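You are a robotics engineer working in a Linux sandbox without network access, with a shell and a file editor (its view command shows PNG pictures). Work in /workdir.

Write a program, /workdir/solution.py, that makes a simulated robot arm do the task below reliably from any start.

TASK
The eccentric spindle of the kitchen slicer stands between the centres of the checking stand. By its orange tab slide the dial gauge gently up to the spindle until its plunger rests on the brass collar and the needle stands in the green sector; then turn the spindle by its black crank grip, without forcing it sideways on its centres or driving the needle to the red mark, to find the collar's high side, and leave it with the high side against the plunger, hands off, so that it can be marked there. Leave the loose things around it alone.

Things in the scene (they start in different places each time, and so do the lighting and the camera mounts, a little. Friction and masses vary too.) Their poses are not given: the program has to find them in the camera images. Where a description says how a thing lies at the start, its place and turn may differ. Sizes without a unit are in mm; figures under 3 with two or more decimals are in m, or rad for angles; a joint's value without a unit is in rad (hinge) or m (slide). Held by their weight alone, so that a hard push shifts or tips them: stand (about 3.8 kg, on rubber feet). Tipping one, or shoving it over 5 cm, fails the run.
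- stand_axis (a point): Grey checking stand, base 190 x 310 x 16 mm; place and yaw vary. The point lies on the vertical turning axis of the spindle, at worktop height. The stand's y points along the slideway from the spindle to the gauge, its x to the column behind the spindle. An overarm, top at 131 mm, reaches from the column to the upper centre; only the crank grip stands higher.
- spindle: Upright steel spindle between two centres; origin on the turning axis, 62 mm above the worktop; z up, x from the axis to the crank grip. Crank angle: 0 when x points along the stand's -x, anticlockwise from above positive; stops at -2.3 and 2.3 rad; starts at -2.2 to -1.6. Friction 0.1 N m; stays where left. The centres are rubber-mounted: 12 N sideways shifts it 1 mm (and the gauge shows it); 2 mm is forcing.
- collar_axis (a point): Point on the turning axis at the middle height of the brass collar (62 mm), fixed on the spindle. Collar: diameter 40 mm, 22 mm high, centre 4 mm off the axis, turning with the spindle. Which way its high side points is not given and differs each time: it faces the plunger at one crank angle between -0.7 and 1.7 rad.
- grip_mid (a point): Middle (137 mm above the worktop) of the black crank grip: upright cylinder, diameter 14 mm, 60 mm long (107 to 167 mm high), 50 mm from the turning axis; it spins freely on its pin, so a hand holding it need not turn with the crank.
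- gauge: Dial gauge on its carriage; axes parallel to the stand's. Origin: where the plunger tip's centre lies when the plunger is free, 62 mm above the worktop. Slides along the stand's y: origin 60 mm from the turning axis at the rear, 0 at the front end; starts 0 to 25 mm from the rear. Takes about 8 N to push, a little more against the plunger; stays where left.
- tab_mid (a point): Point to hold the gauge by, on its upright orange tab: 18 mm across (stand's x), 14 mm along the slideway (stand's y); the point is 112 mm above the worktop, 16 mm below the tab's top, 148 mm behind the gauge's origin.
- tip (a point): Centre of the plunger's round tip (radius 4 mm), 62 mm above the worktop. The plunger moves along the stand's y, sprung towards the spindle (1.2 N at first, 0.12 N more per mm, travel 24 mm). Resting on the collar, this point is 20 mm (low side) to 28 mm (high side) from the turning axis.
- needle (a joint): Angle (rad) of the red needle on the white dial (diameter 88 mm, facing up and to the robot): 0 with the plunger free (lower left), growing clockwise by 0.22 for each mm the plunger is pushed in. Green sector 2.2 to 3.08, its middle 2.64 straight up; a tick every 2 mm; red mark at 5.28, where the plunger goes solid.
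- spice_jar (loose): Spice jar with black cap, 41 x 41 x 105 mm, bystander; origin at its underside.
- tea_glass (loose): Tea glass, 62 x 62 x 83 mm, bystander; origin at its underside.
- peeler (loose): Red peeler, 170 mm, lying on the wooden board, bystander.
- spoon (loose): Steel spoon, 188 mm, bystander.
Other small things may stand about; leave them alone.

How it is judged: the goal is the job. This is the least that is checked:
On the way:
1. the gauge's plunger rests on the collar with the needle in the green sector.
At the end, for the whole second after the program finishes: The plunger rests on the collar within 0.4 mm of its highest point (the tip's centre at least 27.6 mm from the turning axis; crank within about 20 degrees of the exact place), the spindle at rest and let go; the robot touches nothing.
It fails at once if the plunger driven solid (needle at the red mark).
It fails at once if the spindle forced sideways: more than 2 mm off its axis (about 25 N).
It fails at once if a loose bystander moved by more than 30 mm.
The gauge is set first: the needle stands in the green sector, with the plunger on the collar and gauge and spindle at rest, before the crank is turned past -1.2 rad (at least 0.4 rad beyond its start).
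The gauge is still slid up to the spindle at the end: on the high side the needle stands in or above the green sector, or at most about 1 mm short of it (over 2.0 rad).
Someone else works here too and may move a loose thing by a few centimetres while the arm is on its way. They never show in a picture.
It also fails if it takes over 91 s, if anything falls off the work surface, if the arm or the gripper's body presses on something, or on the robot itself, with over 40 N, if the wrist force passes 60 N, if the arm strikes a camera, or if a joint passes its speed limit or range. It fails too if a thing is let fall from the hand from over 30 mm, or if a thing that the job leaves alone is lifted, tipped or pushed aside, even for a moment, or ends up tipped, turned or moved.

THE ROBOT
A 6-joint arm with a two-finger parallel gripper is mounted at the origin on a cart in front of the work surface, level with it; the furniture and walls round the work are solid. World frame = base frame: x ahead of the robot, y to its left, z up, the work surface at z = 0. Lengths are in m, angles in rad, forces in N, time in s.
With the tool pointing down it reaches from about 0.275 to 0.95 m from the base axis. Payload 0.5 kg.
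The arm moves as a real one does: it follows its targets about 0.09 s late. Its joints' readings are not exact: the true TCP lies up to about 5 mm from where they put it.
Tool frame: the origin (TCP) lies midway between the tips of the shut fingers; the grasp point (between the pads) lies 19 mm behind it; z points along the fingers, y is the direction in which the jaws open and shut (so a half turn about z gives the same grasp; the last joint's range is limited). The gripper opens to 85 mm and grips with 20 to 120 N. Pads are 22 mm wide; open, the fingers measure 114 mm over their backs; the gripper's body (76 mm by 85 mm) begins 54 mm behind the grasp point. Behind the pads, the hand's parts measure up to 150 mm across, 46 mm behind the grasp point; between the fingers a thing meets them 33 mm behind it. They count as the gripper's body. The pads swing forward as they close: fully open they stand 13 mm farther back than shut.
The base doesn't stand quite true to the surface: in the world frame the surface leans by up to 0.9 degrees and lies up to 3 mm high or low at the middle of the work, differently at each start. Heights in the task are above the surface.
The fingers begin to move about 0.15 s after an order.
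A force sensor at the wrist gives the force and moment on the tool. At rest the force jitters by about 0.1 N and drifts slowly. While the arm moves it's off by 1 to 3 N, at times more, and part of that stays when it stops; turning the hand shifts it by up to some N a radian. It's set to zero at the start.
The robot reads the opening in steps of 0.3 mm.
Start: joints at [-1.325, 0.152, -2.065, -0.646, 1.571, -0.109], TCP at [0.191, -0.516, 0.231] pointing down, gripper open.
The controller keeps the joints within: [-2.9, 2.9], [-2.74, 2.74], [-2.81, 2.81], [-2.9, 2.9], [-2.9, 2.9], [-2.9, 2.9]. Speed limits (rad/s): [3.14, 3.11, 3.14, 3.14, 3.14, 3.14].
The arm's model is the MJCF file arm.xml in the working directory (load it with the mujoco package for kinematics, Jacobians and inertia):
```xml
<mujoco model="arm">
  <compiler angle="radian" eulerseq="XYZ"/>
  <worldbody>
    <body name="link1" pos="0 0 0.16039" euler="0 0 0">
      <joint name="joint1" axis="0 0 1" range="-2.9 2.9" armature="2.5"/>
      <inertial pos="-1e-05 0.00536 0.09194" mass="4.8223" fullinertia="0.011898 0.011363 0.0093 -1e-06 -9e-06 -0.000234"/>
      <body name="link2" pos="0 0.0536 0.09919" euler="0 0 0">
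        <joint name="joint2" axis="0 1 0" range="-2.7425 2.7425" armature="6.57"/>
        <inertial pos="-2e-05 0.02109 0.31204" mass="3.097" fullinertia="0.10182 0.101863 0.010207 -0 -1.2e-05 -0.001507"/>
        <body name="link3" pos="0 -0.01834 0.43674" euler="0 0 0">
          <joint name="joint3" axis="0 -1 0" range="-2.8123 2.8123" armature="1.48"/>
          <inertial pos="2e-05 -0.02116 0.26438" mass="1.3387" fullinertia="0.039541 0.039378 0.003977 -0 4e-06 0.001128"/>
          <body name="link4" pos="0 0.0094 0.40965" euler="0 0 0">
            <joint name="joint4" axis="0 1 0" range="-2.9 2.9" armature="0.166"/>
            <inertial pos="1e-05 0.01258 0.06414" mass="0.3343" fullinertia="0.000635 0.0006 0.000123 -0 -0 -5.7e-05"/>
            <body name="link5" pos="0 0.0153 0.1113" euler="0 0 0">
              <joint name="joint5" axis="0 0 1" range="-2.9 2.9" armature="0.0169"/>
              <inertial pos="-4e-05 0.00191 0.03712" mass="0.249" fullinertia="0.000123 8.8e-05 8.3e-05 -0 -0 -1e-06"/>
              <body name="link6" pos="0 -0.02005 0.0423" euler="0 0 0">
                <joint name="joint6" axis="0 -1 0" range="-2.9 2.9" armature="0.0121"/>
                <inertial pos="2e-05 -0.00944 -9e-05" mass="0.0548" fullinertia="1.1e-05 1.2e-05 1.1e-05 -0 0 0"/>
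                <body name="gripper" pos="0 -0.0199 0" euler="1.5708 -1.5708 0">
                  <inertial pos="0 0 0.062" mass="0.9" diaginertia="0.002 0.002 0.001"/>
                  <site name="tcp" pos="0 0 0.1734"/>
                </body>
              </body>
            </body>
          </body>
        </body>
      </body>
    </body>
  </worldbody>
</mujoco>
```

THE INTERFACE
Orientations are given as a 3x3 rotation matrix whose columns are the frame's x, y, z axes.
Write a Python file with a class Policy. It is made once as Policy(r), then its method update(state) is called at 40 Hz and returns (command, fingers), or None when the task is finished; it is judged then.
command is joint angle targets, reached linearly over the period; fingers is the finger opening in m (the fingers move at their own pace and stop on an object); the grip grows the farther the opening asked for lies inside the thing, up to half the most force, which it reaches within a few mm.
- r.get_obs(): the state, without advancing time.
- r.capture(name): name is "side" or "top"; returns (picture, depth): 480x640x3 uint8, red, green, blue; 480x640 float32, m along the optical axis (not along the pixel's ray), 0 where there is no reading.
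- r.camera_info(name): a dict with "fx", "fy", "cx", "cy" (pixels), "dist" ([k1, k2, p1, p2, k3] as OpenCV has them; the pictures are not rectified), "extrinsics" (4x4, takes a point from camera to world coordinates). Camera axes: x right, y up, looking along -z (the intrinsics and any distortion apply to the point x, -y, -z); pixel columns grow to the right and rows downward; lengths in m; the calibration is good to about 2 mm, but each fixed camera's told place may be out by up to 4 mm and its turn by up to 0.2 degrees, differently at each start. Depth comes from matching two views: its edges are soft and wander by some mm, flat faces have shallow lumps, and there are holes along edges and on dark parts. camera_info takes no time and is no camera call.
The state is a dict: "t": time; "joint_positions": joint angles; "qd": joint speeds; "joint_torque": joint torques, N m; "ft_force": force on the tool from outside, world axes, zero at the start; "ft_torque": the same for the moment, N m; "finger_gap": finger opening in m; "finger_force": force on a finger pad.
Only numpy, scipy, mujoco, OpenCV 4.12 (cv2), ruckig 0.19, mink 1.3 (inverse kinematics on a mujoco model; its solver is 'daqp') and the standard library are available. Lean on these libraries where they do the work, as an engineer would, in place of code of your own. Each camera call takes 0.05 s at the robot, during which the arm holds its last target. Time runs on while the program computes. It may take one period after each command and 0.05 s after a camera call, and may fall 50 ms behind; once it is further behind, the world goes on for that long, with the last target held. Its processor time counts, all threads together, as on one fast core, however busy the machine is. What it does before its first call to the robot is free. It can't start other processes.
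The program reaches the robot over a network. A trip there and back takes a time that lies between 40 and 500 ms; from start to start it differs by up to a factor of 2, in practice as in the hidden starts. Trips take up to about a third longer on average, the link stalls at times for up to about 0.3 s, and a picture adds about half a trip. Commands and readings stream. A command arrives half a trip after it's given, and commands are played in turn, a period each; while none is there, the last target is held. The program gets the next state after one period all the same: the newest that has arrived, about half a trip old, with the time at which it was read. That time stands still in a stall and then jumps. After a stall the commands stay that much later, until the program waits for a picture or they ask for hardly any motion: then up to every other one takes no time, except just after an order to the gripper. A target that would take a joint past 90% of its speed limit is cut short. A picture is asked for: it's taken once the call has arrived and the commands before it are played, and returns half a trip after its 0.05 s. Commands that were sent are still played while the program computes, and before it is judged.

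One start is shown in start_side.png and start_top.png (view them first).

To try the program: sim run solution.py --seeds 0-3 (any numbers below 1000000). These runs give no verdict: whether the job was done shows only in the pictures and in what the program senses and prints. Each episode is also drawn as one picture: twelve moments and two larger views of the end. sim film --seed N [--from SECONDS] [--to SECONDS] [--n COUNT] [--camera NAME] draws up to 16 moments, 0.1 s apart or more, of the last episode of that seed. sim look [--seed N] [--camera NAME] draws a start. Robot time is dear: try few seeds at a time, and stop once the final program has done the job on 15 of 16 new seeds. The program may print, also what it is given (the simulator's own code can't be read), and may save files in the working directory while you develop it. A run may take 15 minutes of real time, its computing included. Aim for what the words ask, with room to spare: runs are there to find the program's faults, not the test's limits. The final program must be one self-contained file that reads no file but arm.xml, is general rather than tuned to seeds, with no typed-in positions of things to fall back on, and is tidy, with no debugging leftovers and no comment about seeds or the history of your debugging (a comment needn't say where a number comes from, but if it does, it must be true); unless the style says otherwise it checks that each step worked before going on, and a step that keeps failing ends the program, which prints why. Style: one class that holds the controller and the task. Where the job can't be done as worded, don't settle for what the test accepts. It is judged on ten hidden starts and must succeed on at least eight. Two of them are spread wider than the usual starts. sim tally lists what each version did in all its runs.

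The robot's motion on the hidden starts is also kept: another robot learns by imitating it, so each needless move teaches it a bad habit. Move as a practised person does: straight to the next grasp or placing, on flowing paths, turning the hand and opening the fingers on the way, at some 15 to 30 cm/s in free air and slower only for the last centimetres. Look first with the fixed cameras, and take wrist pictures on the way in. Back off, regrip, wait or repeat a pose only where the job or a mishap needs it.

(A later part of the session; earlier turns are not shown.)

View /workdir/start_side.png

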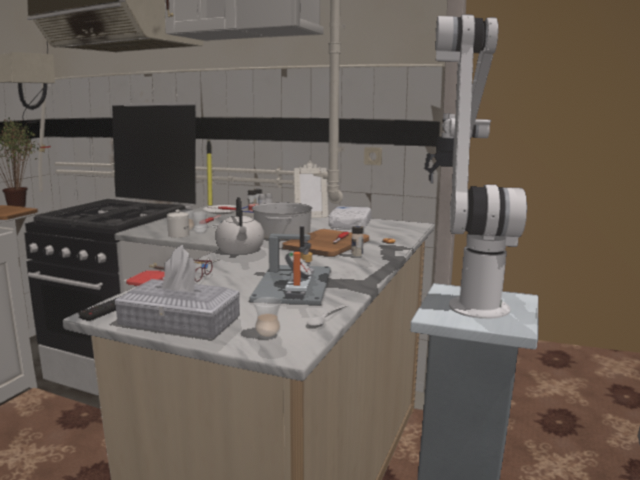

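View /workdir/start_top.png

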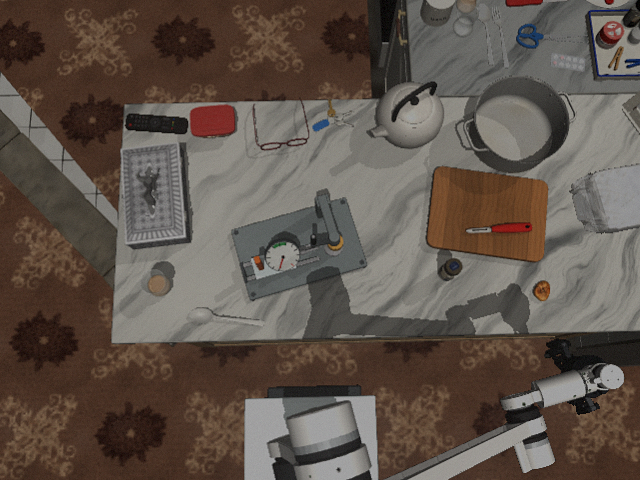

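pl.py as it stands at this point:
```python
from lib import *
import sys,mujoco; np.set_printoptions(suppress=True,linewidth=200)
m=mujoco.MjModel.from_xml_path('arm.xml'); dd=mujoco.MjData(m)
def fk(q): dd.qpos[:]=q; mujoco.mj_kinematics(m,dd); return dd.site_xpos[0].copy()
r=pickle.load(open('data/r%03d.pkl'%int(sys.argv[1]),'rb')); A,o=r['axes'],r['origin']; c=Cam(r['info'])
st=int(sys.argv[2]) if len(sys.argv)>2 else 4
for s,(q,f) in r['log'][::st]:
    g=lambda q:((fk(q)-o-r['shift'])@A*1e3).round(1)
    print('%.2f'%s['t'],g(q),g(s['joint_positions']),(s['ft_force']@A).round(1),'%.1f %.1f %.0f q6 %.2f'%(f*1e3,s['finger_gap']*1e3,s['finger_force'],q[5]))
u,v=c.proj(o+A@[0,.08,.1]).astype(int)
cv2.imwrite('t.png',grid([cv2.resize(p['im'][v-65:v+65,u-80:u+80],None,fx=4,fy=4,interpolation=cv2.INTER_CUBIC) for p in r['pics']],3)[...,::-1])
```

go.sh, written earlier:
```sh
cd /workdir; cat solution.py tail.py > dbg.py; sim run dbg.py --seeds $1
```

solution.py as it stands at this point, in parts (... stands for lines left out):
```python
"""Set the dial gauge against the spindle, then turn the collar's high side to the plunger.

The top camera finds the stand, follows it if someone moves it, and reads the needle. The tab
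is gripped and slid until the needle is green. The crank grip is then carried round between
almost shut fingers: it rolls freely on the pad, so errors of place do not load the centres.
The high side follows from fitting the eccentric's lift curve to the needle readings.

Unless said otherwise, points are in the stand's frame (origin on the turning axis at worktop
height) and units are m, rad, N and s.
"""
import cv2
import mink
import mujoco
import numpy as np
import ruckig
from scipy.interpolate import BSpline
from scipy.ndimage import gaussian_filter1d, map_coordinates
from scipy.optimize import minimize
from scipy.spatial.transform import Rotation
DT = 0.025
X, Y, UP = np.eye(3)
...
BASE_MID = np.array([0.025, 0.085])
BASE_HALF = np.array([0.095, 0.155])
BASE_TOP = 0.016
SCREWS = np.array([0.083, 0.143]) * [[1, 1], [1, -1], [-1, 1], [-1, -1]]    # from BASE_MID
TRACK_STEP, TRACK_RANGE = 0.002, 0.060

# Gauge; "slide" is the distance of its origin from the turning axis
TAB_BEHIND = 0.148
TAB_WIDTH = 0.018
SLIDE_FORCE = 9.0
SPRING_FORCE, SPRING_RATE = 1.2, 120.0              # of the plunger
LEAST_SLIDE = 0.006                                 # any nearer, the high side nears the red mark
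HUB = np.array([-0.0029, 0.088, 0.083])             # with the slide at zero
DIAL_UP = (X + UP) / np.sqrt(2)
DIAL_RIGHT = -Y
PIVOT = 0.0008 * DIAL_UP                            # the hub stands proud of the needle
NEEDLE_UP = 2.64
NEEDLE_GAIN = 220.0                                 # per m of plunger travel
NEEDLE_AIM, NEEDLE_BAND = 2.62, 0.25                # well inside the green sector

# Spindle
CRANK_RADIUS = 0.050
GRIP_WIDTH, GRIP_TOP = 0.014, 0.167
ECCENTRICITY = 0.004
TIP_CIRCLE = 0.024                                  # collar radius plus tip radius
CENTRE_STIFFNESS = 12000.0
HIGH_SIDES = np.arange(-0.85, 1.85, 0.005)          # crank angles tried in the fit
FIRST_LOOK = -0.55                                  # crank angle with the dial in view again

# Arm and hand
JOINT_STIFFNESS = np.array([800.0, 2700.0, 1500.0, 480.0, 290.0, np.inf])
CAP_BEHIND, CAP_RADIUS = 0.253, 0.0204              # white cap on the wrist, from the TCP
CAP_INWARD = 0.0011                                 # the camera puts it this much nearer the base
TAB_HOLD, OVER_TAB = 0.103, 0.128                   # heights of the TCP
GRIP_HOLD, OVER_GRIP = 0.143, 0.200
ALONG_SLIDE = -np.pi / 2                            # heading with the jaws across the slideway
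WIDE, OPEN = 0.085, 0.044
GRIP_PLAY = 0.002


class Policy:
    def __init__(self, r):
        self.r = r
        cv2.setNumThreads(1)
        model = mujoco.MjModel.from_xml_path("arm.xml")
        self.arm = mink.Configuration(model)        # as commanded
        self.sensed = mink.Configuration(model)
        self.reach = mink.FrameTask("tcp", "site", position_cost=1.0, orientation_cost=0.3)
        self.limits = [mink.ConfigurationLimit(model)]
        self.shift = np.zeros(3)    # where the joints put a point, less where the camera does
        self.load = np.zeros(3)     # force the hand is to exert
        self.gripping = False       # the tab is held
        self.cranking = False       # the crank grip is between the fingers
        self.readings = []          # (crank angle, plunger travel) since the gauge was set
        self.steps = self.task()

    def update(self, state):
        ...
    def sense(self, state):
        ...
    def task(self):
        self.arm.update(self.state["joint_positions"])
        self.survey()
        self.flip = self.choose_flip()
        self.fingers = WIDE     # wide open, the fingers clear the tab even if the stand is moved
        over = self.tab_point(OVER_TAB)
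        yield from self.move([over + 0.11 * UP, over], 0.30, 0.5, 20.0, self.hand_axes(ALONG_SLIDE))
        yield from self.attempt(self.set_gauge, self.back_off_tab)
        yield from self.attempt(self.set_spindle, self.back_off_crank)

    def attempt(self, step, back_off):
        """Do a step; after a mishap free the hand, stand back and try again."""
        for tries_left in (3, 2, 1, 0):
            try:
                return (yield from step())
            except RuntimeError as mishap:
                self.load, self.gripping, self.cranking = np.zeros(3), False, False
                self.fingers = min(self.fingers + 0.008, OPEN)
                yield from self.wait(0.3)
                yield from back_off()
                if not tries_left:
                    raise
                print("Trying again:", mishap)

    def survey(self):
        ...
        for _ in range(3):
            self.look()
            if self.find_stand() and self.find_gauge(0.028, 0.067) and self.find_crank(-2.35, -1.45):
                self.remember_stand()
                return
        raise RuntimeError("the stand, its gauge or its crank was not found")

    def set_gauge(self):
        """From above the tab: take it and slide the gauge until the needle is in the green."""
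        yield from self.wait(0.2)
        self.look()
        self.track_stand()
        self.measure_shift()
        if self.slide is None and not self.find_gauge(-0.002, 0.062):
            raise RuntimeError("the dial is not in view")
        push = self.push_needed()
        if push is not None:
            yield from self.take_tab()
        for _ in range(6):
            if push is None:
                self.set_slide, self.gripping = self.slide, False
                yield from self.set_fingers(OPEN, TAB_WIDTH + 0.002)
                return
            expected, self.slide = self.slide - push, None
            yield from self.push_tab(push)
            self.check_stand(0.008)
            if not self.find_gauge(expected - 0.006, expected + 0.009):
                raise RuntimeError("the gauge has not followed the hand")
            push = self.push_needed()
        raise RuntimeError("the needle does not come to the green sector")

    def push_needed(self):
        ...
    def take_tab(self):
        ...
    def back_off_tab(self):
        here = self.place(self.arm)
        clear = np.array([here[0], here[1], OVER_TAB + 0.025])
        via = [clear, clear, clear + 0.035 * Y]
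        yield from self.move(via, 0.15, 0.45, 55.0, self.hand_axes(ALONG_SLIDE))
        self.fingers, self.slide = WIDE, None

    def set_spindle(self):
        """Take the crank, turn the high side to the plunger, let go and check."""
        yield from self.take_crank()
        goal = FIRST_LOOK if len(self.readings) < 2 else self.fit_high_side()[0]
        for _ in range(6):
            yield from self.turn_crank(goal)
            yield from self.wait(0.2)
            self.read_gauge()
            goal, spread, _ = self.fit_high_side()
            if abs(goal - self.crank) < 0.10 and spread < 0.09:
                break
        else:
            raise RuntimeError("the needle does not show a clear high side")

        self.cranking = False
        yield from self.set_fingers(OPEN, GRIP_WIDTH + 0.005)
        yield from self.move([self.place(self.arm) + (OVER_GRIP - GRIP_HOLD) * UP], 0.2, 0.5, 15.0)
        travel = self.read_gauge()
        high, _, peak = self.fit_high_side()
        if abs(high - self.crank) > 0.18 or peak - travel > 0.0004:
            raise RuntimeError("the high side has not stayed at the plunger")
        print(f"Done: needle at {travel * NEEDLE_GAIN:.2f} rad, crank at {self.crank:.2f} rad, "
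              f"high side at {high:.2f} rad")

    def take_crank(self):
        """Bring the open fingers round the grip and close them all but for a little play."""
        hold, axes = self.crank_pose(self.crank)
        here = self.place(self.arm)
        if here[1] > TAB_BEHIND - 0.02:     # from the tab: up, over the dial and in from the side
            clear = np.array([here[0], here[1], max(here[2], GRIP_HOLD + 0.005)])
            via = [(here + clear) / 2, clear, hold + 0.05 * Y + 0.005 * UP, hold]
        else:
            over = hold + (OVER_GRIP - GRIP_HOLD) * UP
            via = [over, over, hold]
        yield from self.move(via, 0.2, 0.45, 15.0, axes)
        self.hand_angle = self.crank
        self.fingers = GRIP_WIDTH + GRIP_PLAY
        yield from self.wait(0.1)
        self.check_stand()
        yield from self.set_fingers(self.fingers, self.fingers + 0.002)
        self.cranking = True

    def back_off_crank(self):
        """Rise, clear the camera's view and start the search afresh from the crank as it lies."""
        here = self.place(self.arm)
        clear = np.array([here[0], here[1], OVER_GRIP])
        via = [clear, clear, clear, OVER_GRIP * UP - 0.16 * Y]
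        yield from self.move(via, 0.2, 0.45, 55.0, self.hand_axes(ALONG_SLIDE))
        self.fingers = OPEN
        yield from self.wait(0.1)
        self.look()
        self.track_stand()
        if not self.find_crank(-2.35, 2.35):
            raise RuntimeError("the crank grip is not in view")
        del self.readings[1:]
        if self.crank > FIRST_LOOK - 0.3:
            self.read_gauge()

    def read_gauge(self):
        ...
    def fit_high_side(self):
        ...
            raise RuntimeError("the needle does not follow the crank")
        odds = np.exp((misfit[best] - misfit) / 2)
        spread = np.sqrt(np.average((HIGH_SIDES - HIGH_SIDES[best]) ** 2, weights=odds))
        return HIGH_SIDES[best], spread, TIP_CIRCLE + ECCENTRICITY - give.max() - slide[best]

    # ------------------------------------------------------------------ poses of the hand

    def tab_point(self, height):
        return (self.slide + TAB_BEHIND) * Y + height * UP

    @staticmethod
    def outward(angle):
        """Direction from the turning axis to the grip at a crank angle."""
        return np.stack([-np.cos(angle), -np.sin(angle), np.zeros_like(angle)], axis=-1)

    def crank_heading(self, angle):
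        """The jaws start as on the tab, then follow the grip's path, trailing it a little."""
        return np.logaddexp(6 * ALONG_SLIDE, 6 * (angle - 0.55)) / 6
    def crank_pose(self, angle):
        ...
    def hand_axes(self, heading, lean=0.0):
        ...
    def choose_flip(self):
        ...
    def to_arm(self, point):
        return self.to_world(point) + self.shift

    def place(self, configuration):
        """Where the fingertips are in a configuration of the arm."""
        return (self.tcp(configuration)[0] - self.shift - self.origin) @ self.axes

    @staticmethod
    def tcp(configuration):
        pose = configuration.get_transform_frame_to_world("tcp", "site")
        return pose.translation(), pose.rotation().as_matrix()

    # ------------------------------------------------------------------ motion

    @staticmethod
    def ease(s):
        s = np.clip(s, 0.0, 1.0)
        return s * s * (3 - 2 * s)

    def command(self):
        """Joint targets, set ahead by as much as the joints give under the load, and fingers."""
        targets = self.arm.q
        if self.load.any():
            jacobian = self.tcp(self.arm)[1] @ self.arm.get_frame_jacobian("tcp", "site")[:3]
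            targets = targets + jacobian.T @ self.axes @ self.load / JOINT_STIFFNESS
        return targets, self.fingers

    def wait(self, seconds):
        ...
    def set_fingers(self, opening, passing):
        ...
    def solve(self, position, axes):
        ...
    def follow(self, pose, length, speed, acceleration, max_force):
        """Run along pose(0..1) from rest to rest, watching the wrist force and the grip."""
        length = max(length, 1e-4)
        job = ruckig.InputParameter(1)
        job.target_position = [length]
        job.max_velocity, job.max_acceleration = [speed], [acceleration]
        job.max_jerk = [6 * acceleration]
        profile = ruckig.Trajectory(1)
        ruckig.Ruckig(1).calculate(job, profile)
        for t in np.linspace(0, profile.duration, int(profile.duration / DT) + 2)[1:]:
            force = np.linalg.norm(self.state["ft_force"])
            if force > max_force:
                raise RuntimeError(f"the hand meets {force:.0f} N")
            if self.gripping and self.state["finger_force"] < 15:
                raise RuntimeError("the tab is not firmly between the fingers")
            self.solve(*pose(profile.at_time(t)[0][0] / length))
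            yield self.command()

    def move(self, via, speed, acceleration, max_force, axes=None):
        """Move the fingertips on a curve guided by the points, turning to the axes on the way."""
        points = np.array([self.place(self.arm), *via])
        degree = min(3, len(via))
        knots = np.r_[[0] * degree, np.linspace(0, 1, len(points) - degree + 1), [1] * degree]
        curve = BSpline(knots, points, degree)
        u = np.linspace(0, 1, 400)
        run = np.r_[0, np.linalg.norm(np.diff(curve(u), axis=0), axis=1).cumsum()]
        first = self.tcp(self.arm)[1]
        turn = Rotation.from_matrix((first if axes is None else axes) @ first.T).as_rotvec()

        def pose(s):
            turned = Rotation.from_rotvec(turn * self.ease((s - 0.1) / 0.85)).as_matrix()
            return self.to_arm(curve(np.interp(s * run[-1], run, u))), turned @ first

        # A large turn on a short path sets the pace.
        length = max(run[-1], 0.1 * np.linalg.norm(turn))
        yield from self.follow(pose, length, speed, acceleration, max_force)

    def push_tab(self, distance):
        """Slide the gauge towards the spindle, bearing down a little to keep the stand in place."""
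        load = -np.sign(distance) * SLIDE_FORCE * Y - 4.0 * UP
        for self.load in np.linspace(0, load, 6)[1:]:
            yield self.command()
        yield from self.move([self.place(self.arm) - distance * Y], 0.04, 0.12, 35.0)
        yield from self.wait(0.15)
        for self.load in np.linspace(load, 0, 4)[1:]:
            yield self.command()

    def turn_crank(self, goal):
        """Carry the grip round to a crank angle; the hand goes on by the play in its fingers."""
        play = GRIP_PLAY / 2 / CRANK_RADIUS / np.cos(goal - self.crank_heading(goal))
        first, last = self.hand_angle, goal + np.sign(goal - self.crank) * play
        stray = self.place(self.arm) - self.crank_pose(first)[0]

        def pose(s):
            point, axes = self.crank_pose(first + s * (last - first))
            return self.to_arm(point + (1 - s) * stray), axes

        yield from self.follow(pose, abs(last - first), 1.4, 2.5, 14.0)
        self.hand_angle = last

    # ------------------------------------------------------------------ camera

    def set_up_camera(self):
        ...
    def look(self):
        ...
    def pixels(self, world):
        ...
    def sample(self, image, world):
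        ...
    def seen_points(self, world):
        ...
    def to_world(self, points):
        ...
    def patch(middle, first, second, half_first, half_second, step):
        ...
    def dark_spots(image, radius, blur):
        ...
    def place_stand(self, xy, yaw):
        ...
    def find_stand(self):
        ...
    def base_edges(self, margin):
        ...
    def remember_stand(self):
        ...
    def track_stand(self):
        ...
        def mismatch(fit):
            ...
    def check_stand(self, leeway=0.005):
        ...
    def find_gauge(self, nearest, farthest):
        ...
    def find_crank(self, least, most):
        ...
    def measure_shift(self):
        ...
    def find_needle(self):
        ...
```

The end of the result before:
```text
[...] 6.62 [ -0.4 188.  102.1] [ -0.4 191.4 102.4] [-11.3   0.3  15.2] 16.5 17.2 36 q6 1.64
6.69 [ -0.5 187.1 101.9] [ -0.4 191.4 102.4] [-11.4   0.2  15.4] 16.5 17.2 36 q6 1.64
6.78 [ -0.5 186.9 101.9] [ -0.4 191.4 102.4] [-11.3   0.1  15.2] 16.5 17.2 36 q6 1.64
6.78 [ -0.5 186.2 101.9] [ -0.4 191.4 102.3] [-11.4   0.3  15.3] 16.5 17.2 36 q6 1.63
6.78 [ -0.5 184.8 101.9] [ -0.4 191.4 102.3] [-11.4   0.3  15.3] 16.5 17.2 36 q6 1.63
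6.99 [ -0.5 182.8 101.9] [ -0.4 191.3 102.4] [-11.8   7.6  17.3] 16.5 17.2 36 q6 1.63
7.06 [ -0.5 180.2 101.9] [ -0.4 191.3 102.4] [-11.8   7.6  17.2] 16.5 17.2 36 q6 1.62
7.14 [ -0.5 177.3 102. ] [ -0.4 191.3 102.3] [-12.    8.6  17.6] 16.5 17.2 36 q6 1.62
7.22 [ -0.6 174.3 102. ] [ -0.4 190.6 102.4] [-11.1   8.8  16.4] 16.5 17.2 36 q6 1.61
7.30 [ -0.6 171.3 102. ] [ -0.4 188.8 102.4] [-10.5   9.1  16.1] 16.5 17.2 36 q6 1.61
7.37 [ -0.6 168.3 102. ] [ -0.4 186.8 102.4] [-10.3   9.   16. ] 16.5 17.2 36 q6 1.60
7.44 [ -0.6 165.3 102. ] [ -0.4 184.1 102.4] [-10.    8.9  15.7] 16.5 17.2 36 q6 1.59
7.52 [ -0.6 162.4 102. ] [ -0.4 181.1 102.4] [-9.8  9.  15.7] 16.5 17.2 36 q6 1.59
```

```bash
cd /workdir; cp solution.py grip_version.txt; python - <<'E'
s=open('solution.py').read()
def rep(a,b):
    global s
    assert s.count(a)==1,a
    s=s.replace(a,b)
def between(a,b,new):
    global s
    i=s.index(a); j=s.index(b,i); s=s[:i]+new+s[j:]
between("The top camera finds","\nUnless said",'''The top camera finds the stand, follows it if someone moves it, and reads the needle. Nothing
on the stand is clamped, since a firm grip would wedge the arm against the slideway or the
centres: the tab is pushed with the side of the fingertips, and the crank grip is carried round
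between almost shut fingers, where it rolls freely on one pad. The high side follows from
fitting the eccentric's lift curve to the needle readings.
''')
rep("TAB_WIDTH = 0.018\nSLIDE_FORCE = 9.0\n","TAB_REACH = 0.018                                   # half the tab's thickness and half a pad\n")
rep("NEEDLE_AIM, NEEDLE_BAND = 2.62, 0.25                # well inside the green sector","NEEDLE_AIM, NEEDLE_SET = 2.64, (2.36, 2.98)         # inside the green sector")
between("JOINT_STIFFNESS =","CAP_BEHIND,","")
rep("TAB_HOLD, OVER_TAB = 0.103, 0.128 ","TAB_HOLD, OVER_TAB = 0.110, 0.148 ")
rep("WIDE, OPEN = 0.085, 0.044\n","WIDE, OPEN, SHUT = 0.080, 0.036, 0.004\nARM_GIVE = 0.002                                    # the least the arm yields to the gauge's friction\n")
between("        self.load = np.zeros(3) ","        self.cranking = False ","")
rep("self.load, self.gripping, self.cranking = np.zeros(3), False, False\n                self.fingers = min(self.fingers + 0.008, OPEN)\n                yield from self.wait(0.3)\n","self.cranking = False\n")
between("        self.fingers = WIDE     #","        yield from self.attempt(self.set_gauge","        yield from self.go_to_tab()\n")
between("    def set_gauge","    def set_spindle",'''    def go_to_tab(self):
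        """Cross the worktop, well clear of the arm's base and above the crank, to behind the tab."""
        over = self.behind_tab(0.006, OVER_TAB)
        middle = (self.tcp(self.arm)[0] + self.to_world(over + 0.1 * UP)) / 2
        middle[:2] *= max(1.0, 0.42 / np.linalg.norm(middle[:2]))
        via = [(middle - self.origin) @ self.axes, over + 0.08 * UP, over]
        yield from self.move(via, 0.30, 0.5, 20.0, self.hand_axes(ALONG_SLIDE), SHUT)

    def set_gauge(self):
        """From above the tab: come down behind it and push until the needle is in the green."""
        yield from self.wait(0.15)
        self.look()
        self.track_stand()
        self.measure_shift()
        if self.slide is None and not self.find_gauge(-0.002, 0.062):
            raise RuntimeError("the dial is not in view")
        push, touching = self.push_needed(), False
        for _ in range(7):
            if push is None:
                self.set_slide = self.slide
                return
            if push < 0:
                yield from self.draw_back(0.004 - push)
                raise RuntimeError("the gauge had gone too far")
            if not touching:
                over, behind = self.behind_tab(0.006, OVER_TAB), self.behind_tab(0.006, TAB_HOLD)
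                via = [over, over, behind, behind, self.behind_tab(0.002, TAB_HOLD)]
                yield from self.move(via, 0.15, 0.5, 15.0, self.hand_axes(ALONG_SLIDE))
            expected, self.slide = self.slide - push, None
            yield from self.push_tab(-Y, push if touching else push + 0.002 + ARM_GIVE)
            touching = True
            self.check_stand(0.007)
            if not self.find_gauge(expected - 0.005, expected + 0.009):
                raise RuntimeError("the gauge has not followed the hand")
            push = self.push_needed()
        raise RuntimeError("the needle does not come to the green sector")

    def push_needed(self):
        """How much farther the gauge must go, or None if the needle stands in the green."""
        needle = self.find_needle() if self.slide < TIP_CIRCLE + ECCENTRICITY else None
        if needle is None or needle < 0.2:
            # The plunger is free, or the hand hides the dial's left side. Allow for the collar's
            # mean radius at first; from there on feel forward in short steps.
            push = max(self.slide - TIP_CIRCLE + NEEDLE_AIM / NEEDLE_GAIN, 0.003)
        elif not NEEDLE_SET[0] < needle < NEEDLE_SET[1]:
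            push = (NEEDLE_AIM - needle) / NEEDLE_GAIN
        else:
            self.readings = [(self.crank, needle / NEEDLE_GAIN)]
            return None
        return min(push, self.slide - LEAST_SLIDE)

    def push_tab(self, direction, distance):
        """Push gently along the slideway, sinking a little so that friction cannot lift the stand."""
        end = self.place(self.arm) + (direction - 0.08 * UP) * distance
        yield from self.move([end], 0.04, 0.12, 28.0)
        yield from self.wait(0.25)

    def draw_back(self, distance):
        """Reach over the tab and push it away from the spindle."""
        front = -2 * TAB_REACH - 0.003
        via = [self.behind_tab(gap, height) for gap, height in
               ((0.006, TAB_HOLD), (0.006, OVER_TAB), (0.006, OVER_TAB),
                (front, OVER_TAB), (front, OVER_TAB), (front, TAB_HOLD + 0.002))]
        yield from self.move(via, 0.1, 0.4, 28.0)
        yield from self.push_tab(Y, distance + 0.003 + ARM_GIVE)
        yield from self.move([self.place(self.arm) - 0.006 * Y], 0.05, 0.4, 28.0)

    def back_off_tab(self):
        """Rise off the tab and stand back far enough for the camera to see the dial."""
        here = self.place(self.arm)
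        clear = np.array([here[0], here[1], OVER_TAB + 0.005])
        via = [clear, clear, clear + 0.03 * Y]
        yield from self.move(via, 0.15, 0.45, 55.0, self.hand_axes(ALONG_SLIDE))
        self.slide = None

''')
between("    def take_crank","    def back_off_crank",'''    def take_crank(self):
        """Bring the open fingers round the grip and close them all but for a little play."""
        hold, axes = self.crank_pose(self.crank)
        here = self.place(self.arm)
        if here[1] > TAB_BEHIND - 0.02:     # off the tab, up, over the dial and in from the side
            free = here + 0.008 * Y
            clear = np.array([free[0], free[1], OVER_TAB])
            via = [free, (free + clear) / 2, clear, hold + 0.05 * Y + 0.005 * UP, hold]
        else:
            over = hold + (OVER_GRIP - GRIP_HOLD) * UP
            via = [over, over, hold]
        # Wide open, the fingers clear the grip even if the stand is moved meanwhile.
        yield from self.move(via, 0.2, 0.45, 28.0, axes, WIDE)
        self.look()
        if self.track_stand() > 0.003:
            yield from self.move([hold], 0.1, 0.45, 15.0, self.crank_pose(self.crank)[1])
        self.hand_angle = self.crank
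        yield from self.set_fingers(GRIP_WIDTH + GRIP_PLAY, GRIP_WIDTH + 0.008)
        self.cranking = True

''')
rep('''        """Rise, clear the camera's view and start the search afresh from the crank as it lies."""
''','''        """Let go, clear the camera's view and start the search afresh from the crank as it lies."""
        self.fingers += 0.008
        yield from self.wait(0.3)
''')
rep("""        self.fingers = OPEN
        yield from self.wait(0.1)
""","""        yield from self.wait(0.1)
""")
between("    def tab_point","    @staticmethod\n    def outward",'''    def behind_tab(self, gap, height):
        """Place of the shut fingertips with this gap to the tab's rear face."""
        return (self.slide + TAB_BEHIND + TAB_REACH + gap) * Y + height * UP

''')
between("    def command","    def wait",'''    def command(self):
        return self.arm.q, self.fingers

''')
between("            if self.gripping and","            self.solve(*pose","")
rep("watching the wrist force and the grip.","giving up if the hand meets too much force.")
rep("max_force, axes=None):","max_force, axes=None, fingers=None):")
rep('''"""Move the fingertips on a curve guided by the points, turning to the axes on the way."""''','''"""Move the fingertips on a curve guided by the points; turn and set the fingers on the way."""''')
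rep("""        def pose(s):
            turned =""","""        def pose(s):
            if fingers is not None and s > 0.04:
                self.fingers = fingers
            turned =""")
rep("0.1 * np.linalg.norm(turn)","0.16 * np.linalg.norm(turn)")
between("    def push_tab(self, distance)","    def turn_crank","")
rep("""        self.survey()
""","""        self.fingers = self.state["finger_gap"]
        self.survey()
""")
open('solution.py','w').write(s)
E
sh go.sh 15 | cut -c1-170 | tee o2; sh go.sh 1-2 | cut -c1-170 | grep -v drawn;  python pl.py $(grep -oP 'run \K\d+' o2|head -1) 3 | awk '$1>3.3 && $1<11.5'
```

View /workdir/t.png

```text
seed 15: ran (18.34 s, 0.12 s of it while the program computed)
  peaks (forces smoothed over 0.04 s; joint_speed as a share of its limit): {'wrist_N': 16.07, 'joint_speed': 0.43}
  printed:
    run 29811 t 4.0 [ 0.604 -0.115 -0.004] yaw -0.13 slide 41.7 crank -1.87 flip 1 mv 0.3 m 0.53 shift [-0.1  2.  -1.2] edge 5.6
    t 6.9 needle 0.827 (3.76) slide 15.59 crank -1.87 mv 0.1 m 0.53 ff 4.8 F [-6.   9.6  8. ]
    t 8.1 needle 2.455 (11.16) slide 7.75 crank -1.87 mv 0.3 m 0.53 ff 5.5 F [-6.9 11.2  9.5]
    t 12.9 needle 2.980 (13.55) slide 8.09 crank -0.53 mv 0.1 m 0.59 ff 0.3 F [ 0.3  0.5 -0.5]
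          13.57 fit 1.365 +- 0.052 peak 19.15 sum 26.89
    t 15.4 needle 4.165 (18.93) slide 8.12 crank 1.35 mv 0.1 m 0.55 ff 1.8 F [-2.6  2.6  2.7]
          19.13 fit 1.370 +- 0.048 peak 19.11 sum 26.86
    t 16.9 needle 4.217 (19.17) slide 8.06 crank 1.35 mv 0.2 m 0.58 ff 0.0 F [-0.2 -0.1  0. ]
          19.17 fit 1.370 +- 0.047 peak 19.13 sum 26.87
    Done: needle at 4.22 rad, crank at 1.35 rad, high side at 1.37 rad
seed 15 drawn, picture: /workdir/pics/film_39_15.png
1 run
seed 1: ran (17.03 s, 0.09 s of it while the program computed)
  peaks (forces smoothed over 0.04 s; joint_speed as a share of its limit): {'wrist_N': 14.67, 'joint_speed': 0.39}
  printed:
    run 43903 t 3.7 [ 0.49  -0.088 -0.002] yaw 0.36 slide 38.7 crank -2.03 flip 1 mv 0.2 m 0.73 shift [-0.  -1.6  0.3] edge 8.9
    t 6.3 needle 1.186 (5.39) slide 14.23 crank -2.03 mv 0.2 m 0.76 ff 4.9 F [-1.  10.2  4.1]
    t 7.4 needle 2.623 (11.92) slide 7.82 crank -2.03 mv 0.0 m 0.77 ff 5.3 F [-3.9 10.7  9.1]
    t 12.1 needle 3.709 (16.86) slide 7.55 crank -0.48 mv 0.1 m 0.64 ff 0.0 F [ 0.1 -0.  -0.2]
          16.86 fit 0.705 +- 0.085 peak 19.62 sum 27.44
    t 14.2 needle 4.209 (19.13) slide 7.61 crank 0.70 mv 0.1 m 0.58 ff 1.8 F [0.2 4.2 3.6]
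          19.43 fit 0.665 +- 0.051 peak 19.47 sum 27.29
    t 15.7 needle 4.275 (19.43) slide 7.49 crank 0.70 mv 0.2 m 0.58 ff 0.0 F [ 0.2  0.4 -0.2]
          19.43 fit 0.660 +- 0.045 peak 19.46 sum 27.28
    Done: needle at 4.27 rad, crank at 0.70 rad, high side at 0.66 rad
seed 2: ran (17.65 s, 0.11 s of it while the program computed)
  peaks (forces smoothed over 0.04 s; joint_speed as a share of its limit): {'wrist_N': 15.8, 'joint_speed': 0.28}; upsets: ['stand was moved 19 mm at 9.2 s']
  printed:
    run 8293 t 4.2 [ 0.572 -0.031  0.002] yaw 0.14 slide 55.5 crank -1.87 flip 1 mv 0.3 m 0.55 shift [-5.1  1.5 -3. ] edge 9.0
    t 7.2 needle 2.108 (9.58) slide 13.09 crank -1.87 mv 0.3 m 0.49 ff 5.2 F [-4.5 10.2  9.3]
    t 8.2 needle 2.606 (11.84) slide 11.05 crank -1.87 mv 0.0 m 0.49 ff 5.3 F [-4.8 10.7 10.3]
    t 13.3 needle 3.657 (16.62) slide 10.35 crank -0.52 mv 0.4 m 0.48 ff 0.0 F [ 0.  -0.1 -0. ]
          16.62 fit -0.055 +- 0.146 peak 17.08 sum 28.13
    t 14.9 needle 3.717 (16.89) slide 10.82 crank -0.04 mv 0.6 m 0.48 ff 0.7 F [1.2 1.2 0.5]
          17.00 fit -0.080 +- 0.051 peak 17.01 sum 28.06
    t 16.3 needle 3.754 (17.06) slide 11.30 crank -0.04 mv 0.4 m 0.48 ff 0.0 F [ 0.1 -0.  -0.3]
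          17.06 fit -0.070 +- 0.045 peak 17.04 sum 28.08
    Done: needle at 3.75 rad, crank at -0.04 rad, high side at -0.07 rad
2 run
3.34 [ -0.4 210.5 158.6] [-17.9 184.1 187.3] [-0.1  0.7  0.8] 4.0 4.1 0 q6 1.75
3.42 [  0.3 211.8 153.1] [-11.6 195.9 179.5] [0.5 0.6 0.2] 4.0 4.1 0 q6 1.75
3.49 [  0.4 212.  150.2] [ -7.  204.3 171.5] [ 0.5  0.6 -0.5] 4.0 4.1 0 q6 1.75
3.57 [  0.4 212.  149.3] [ -4.  209.5 163.6] [-0.3  0.7 -0.2] 4.0 4.1 0 q6 1.75
3.63 [  0.4 212.  149.2] [ -2.4 211.5 157.1] [-0.4  0.4 -0.4] 4.0 4.1 0 q6 1.75
3.72 [  0.4 212.  149.2] [ -1.5 211.9 151.4] [-0.5  0.3 -0.1] 4.0 4.1 0 q6 1.75
3.79 [  0.4 212.  149.2] [ -1.1 212.  149.4] [-0.1 -0.1 -0.1] 4.0 4.1 0 q6 1.75
4.10 [  0.3 212.4 149. ] [  0.4 212.3 150.2] [-0.1  0.2  0.1] 4.0 4.1 0 q6 1.75
4.17 [  0.1 213.5 147.4] [  0.3 212.3 149.8] [-0.2 -0.1  0.1] 4.0 4.1 0 q6 1.75
4.25 [  0.1 213.7 142.9] [  0.3 212.3 149.5] [-0.  -0.1 -0.1] 4.0 4.1 0 q6 1.75
4.33 [  0.1 213.7 136.3] [  0.3 212.3 149.2] [-0.1 -0.3  0.1] 4.0 4.1 0 q6 1.75
4.40 [  0.1 213.7 128.4] [  0.6 212.5 148.6] [ 0.  -0.2  0.6] 4.0 4.1 0 q6 1.75
4.47 [  0.1 213.7 120.6] [  1.4 213.  147.1] [-0.1  0.   0.9] 4.0 4.1 0 q6 1.75
4.54 [  0.1 213.7 113.9] [  2.9 213.6 143. ] [-0.2 -0.2  0.1] 4.0 4.1 0 q6 1.75
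4.62 [  0.1 212.2 110.1] [  3.6 213.9 135. ] [0.7 0.1 0.9] 4.0 4.1 0 q6 1.75
4.71 [  0.1 210.2 110. ] [  2.1 213.8 124.3] [ 0.3  0.5 -0.1] 4.0 4.1 0 q6 1.75
4.78 [  0.1 209.7 110. ] [  0.8 213.6 115.6] [ 0.5  0.3 -0.3] 4.0 4.1 0 q6 1.75
4.86 [  0.1 209.7 110. ] [ -0.2 213.3 109.7] [ 0.5  0.3 -0.8] 4.0 4.1 0 q6 1.75
4.92 [  0.1 209.5 110. ] [ -1.  213.1 108. ] [-0.3  0.2 -0.1] 4.0 4.1 0 q6 1.75
5.01 [  0.1 208.8 109.9] [ -1.  212.5 107.9] [0.2 0.1 0.4] 4.0 4.1 0 q6 1.74
5.08 [  0.1 207.4 109.8] [ -0.8 212.  108. ] [ 0.3 -0.1  0.6] 4.0 4.1 0 q6 1.74
5.13 [  0.1 205.4 109.7] [ -0.6 211.5 108. ] [-0.1  0.   0.2] 4.0 4.1 0 q6 1.74
5.22 [  0.1 202.7 109.4] [ -0.5 210.3 107.9] [0.1 0.1 0.2] 4.0 4.1 0 q6 1.74
5.31 [  0.1 199.8 109.2] [ -0.4 208.4 108.2] [0.1 0.2 0.3] 4.0 4.1 0 q6 1.73
5.38 [  0.1 196.8 109. ] [ -0.2 206.3 108.7] [ 0.4 -0.8 -0.1] 4.0 4.1 1 q6 1.73
5.46 [  0.1 193.8 108.7] [ -0.4 205.9 108.9] [ 3.1  8.9 -4.7] 4.0 4.1 4 q6 1.72
5.53 [  0.1 190.9 108.5] [ -0.3 204.  108.8] [ 1.7  8.9 -2.2] 4.0 4.1 4 q6 1.72
5.61 [  0.1 187.9 108.3] [ -0.3 201.4 108.8] [ 1.   8.7 -1.8] 4.0 4.1 4 q6 1.71
5.68 [  0.1 184.9 108. ] [ -0.2 198.6 108.8] [ 0.1  8.5 -0. ] 4.0 4.1 4 q6 1.71
5.76 [  0.1 182.  107.8] [ -0.2 195.7 108.7] [-1.1  8.7  1.4] 4.0 4.1 4 q6 1.70
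5.83 [  0.1 179.6 107.6] [ -0.1 193.1 108.7] [-2.1  8.4  2.6] 4.0 4.1 4 q6 1.70
5.90 [  0.1 177.8 107.4] [ -0.1 190.2 108.7] [-2.9  9.   4. ] 4.0 4.1 4 q6 1.70
5.97 [  0.1 176.6 107.4] [ -0.  187.4 108.6] [-4.1  8.8  5.4] 4.0 4.1 4 q6 1.69
6.06 [  0.1 176.1 107.3] [  0.1 184.5 108.6] [-5.3  8.8  7.1] 4.0 4.1 5 q6 1.69
6.12 [  0.1 176.  107.3] [  0.1 183.1 108.6] [-5.4  9.6  7.3] 4.0 4.1 5 q6 1.69
6.21 [  0.1 176.  107.3] [  0.1 181.5 108.6] [-5.7 10.   8.1] 4.0 4.1 5 q6 1.69
6.28 [  0.1 176.  107.3] [  0.1 180.8 108.6] [-5.8  9.8  8.3] 4.0 4.1 5 q6 1.69
6.35 [  0.1 176.  107.3] [  0.1 180.5 108.6] [-6.   9.9  8.2] 4.0 4.1 5 q6 1.69
6.42 [  0.1 176.  107.3] [  0.1 180.5 108.6] [-6.1  9.9  8. ] 4.0 4.1 5 q6 1.69
6.96 [  0.1 175.9 107.3] [  0.1 180.5 108.6] [-5.9  9.9  8.1] 4.0 4.1 5 q6 1.69
7.03 [  0.1 175.4 107.3] [  0.1 180.5 108.6] [-6.1  9.8  8. ] 4.0 4.1 5 q6 1.69
7.11 [  0.1 174.3 107.2] [  0.1 180.5 108.6] [-6.   9.8  8.1] 4.0 4.1 5 q6 1.69
7.19 [  0.1 172.7 107. ] [  0.1 180.5 108.6] [-5.9  9.7  8. ] 4.0 4.1 5 q6 1.69
7.27 [  0.1 171.  106.9] [  0.1 180.2 108.6] [-5.9  9.8  8.1] 4.0 4.1 5 q6 1.69
7.32 [  0.1 169.5 106.8] [  0.2 179.7 108.5] [-6.1 10.   8.8] 4.0 4.1 5 q6 1.68
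7.42 [  0.1 168.4 106.7] [  0.2 178.  108.5] [-6.1 10.6  8.6] 4.0 4.1 5 q6 1.68
7.49 [  0.1 167.9 106.7] [  0.3 176.5 108.5] [-6.7 10.7  9.5] 4.0 4.1 5 q6 1.68
7.57 [  0.1 167.8 106.6] [  0.3 174.9 108.4] [-6.6 10.4  9.3] 4.0 4.1 5 q6 1.68
7.62 [  0.1 167.7 106.6] [  0.4 173.9 108.4] [-5.7 10.7  8.9] 4.0 4.1 5 q6 1.68
7.72 [  0.1 167.7 106.6] [  0.4 173.  108.4] [-7.  10.8 10. ] 4.0 4.1 5 q6 1.68
7.79 [  0.1 167.7 106.6] [  0.4 172.8 108.4] [-6.8 10.9  9.5] 4.0 4.1 6 q6 1.68
7.86 [  0.1 167.8 106.6] [  0.4 172.8 108.4] [-6.7 11.   9.7] 4.0 4.1 6 q6 1.68
8.20 [  0.1 168.2 106.7] [  0.4 172.8 108.4] [-6.9 11.1  9.6] 4.0 4.1 5 q6 1.68
8.28 [  0.1 170.  107. ] [  0.4 172.8 108.4] [-6.8 11.   9.7] 4.0 4.1 5 q6 1.68
8.33 [  0.1 173.3 109.5] [  0.4 172.8 108.4] [-6.9 11.   9.5] 80.0 4.1 5 q6 1.69
8.43 [  0.1 175.3 115.8] [  0.4 172.8 108.4] [-6.8 11.   9.6] 80.0 4.1 5 q6 1.69
8.51 [  0.1 175.7 124.9] [  0.4 172.8 108.4] [-6.6 10.8  9.7] 80.0 4.1 6 q6 1.69
8.57 [  0.5 174.  136.2] [  0.1 172.9 108.6] [ 1.6  6.1 -1.2] 80.0 4.1 3 q6 1.68
8.66 [  2.7 162.9 143.3] [ -2.1 172.9 110.3] [ 0.4  2.9 -3.6] 80.0 4.7 1 q6 1.65
8.71 [  5.5 148.7 145.8] [ -3.9 173.  113.4] [-1.2  2.7 -3.4] 80.0 11.1 1 q6 1.61
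8.81 [  8.1 134.2 146.8] [ -2.6 174.1 128.8] [-0.8  1.5 -1.4] 80.0 26.0 0 q6 1.57
8.88 [ 10.4 119.6 147. ] [  1.  170.3 141. ] [-0.2  1.3  1.6] 80.0 35.9 0 q6 1.52
8.95 [ 12.1 104.9 146.7] [  5.1 158.5 148.6] [-0.5  1.1  0.7] 80.0 47.3 0 q6 1.48
9.03 [ 13.4  90.9 146. ] [  8.7 143.6 151. ] [0.7 0.6 0.1] 80.0 58.4 0 q6 1.44
9.11 [ 14.2  78.6 145.2] [ 11.9 126.4 152.5] [ 1.   0.2 -0. ] 80.0 70.1 0 q6 1.40
9.18 [ 14.6  68.6 144.5] [ 13.4 112.8 153.4] [0.4 0.1 1.2] 80.0 78.8 0 q6 1.38
9.18 [ 14.8  61.2 143.8] [ 13.4 112.8 153.4] [0.4 0.1 1.2] 80.0 78.8 0 q6 1.37
9.18 [ 14.9  56.2 143.3] [ 13.4 112.8 153.4] [0.4 0.1 1.2] 80.0 78.8 0 q6 1.36
9.18 [ 14.9  53.6 143.1] [ 13.4 112.8 153.4] [0.4 0.1 1.2] 80.0 78.8 0 q6 1.35
9.47 [ 14.9  52.8 143. ] [ 14.7  77.8 149. ] [ 0.1 -0.1  0.1] 80.0 80.0 0 q6 1.35
9.55 [ 14.9  52.7 143. ] [ 14.5  78.2 148. ] [-0.   1.1  0.1] 16.0 80.0 0 q6 1.35
10.07 [ 14.9  52.7 143. ] [ 14.9  52.7 143.1] [ 0.1 -0.1  0.3] 16.0 80.0 0 q6 1.35
10.17 [ 14.9  52.7 143. ] [ 14.9  52.7 143.1] [-0.1  0.2  0.2] 16.0 80.0 0 q6 1.35
10.24 [ 14.9  52.7 143. ] [ 14.9  52.7 143.1] [0.1 0.3 0.3] 16.0 80.0 0 q6 1.35
10.30 [ 14.9  52.7 143. ] [ 14.9  52.7 143.1] [0.1 0.2 0.2] 16.0 80.0 0 q6 1.35
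10.39 [ 14.9  52.7 143. ] [ 14.9  52.7 143.1] [-0.1  0.2  0.5] 16.0 69.8 0 q6 1.35
10.47 [ 14.9  52.7 143. ] [ 14.9  52.7 143.1] [0.3 0.1 0. ] 16.0 59.0 0 q6 1.35
10.54 [ 14.9  52.7 143. ] [ 14.9  52.7 143.1] [0.1 0.2 0.3] 16.0 47.9 0 q6 1.35
10.61 [ 14.9  52.7 143. ] [ 14.9  52.7 143.1] [-0.1  0.2  0.5] 16.0 37.4 0 q6 1.35
10.68 [ 14.9  52.7 143. ] [ 14.9  52.7 143.1] [0.1 0.2 0.1] 16.0 25.7 0 q6 1.35
10.77 [ 14.8  52.8 143. ] [ 14.9  52.7 143.1] [ 0.3 -0.   0.3] 16.0 16.1 0 q6 1.35
10.84 [ 14.5  52.9 143. ] [ 14.9  52.8 143. ] [0.  0.2 0.4] 16.0 16.1 0 q6 1.35
10.92 [ 13.6  53.1 143. ] [ 14.8  52.8 142.8] [0.1 0.2 0.4] 16.0 16.1 0 q6 1.35
10.94 [ 12.   53.5 143. ] [ 14.8  52.8 142.8] [-0.1  0.1  0.3] 16.0 16.1 0 q6 1.35
10.94 [  9.7  54.  143. ] [ 14.8  52.8 142.8] [-0.1  0.1  0.3] 16.0 16.1 0 q6 1.35
11.14 [  6.7  54.5 143. ] [ 14.8  52.8 142.7] [-0.   0.1  0.2] 16.0 16.1 0 q6 1.35
11.20 [  3.   54.9 143. ] [ 14.8  52.8 142.7] [0.  0.2 0.2] 16.0 16.1 0 q6 1.35
11.28 [ -1.4  54.9 143. ] [ 14.8  52.8 142.7] [0.  0.1 0.5] 16.0 16.1 0 q6 1.34
11.37 [ -6.4  54.5 143. ] [ 13.6  53.  141.9] [ 1.4 -0.5  0.9] 16.0 16.1 1 q6 1.34
11.43 [-11.6  53.6 143. ] [ 12.1  53.4 142.1] [ 4.6  0.1 -0.9] 16.0 16.1 2 q6 1.32
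```

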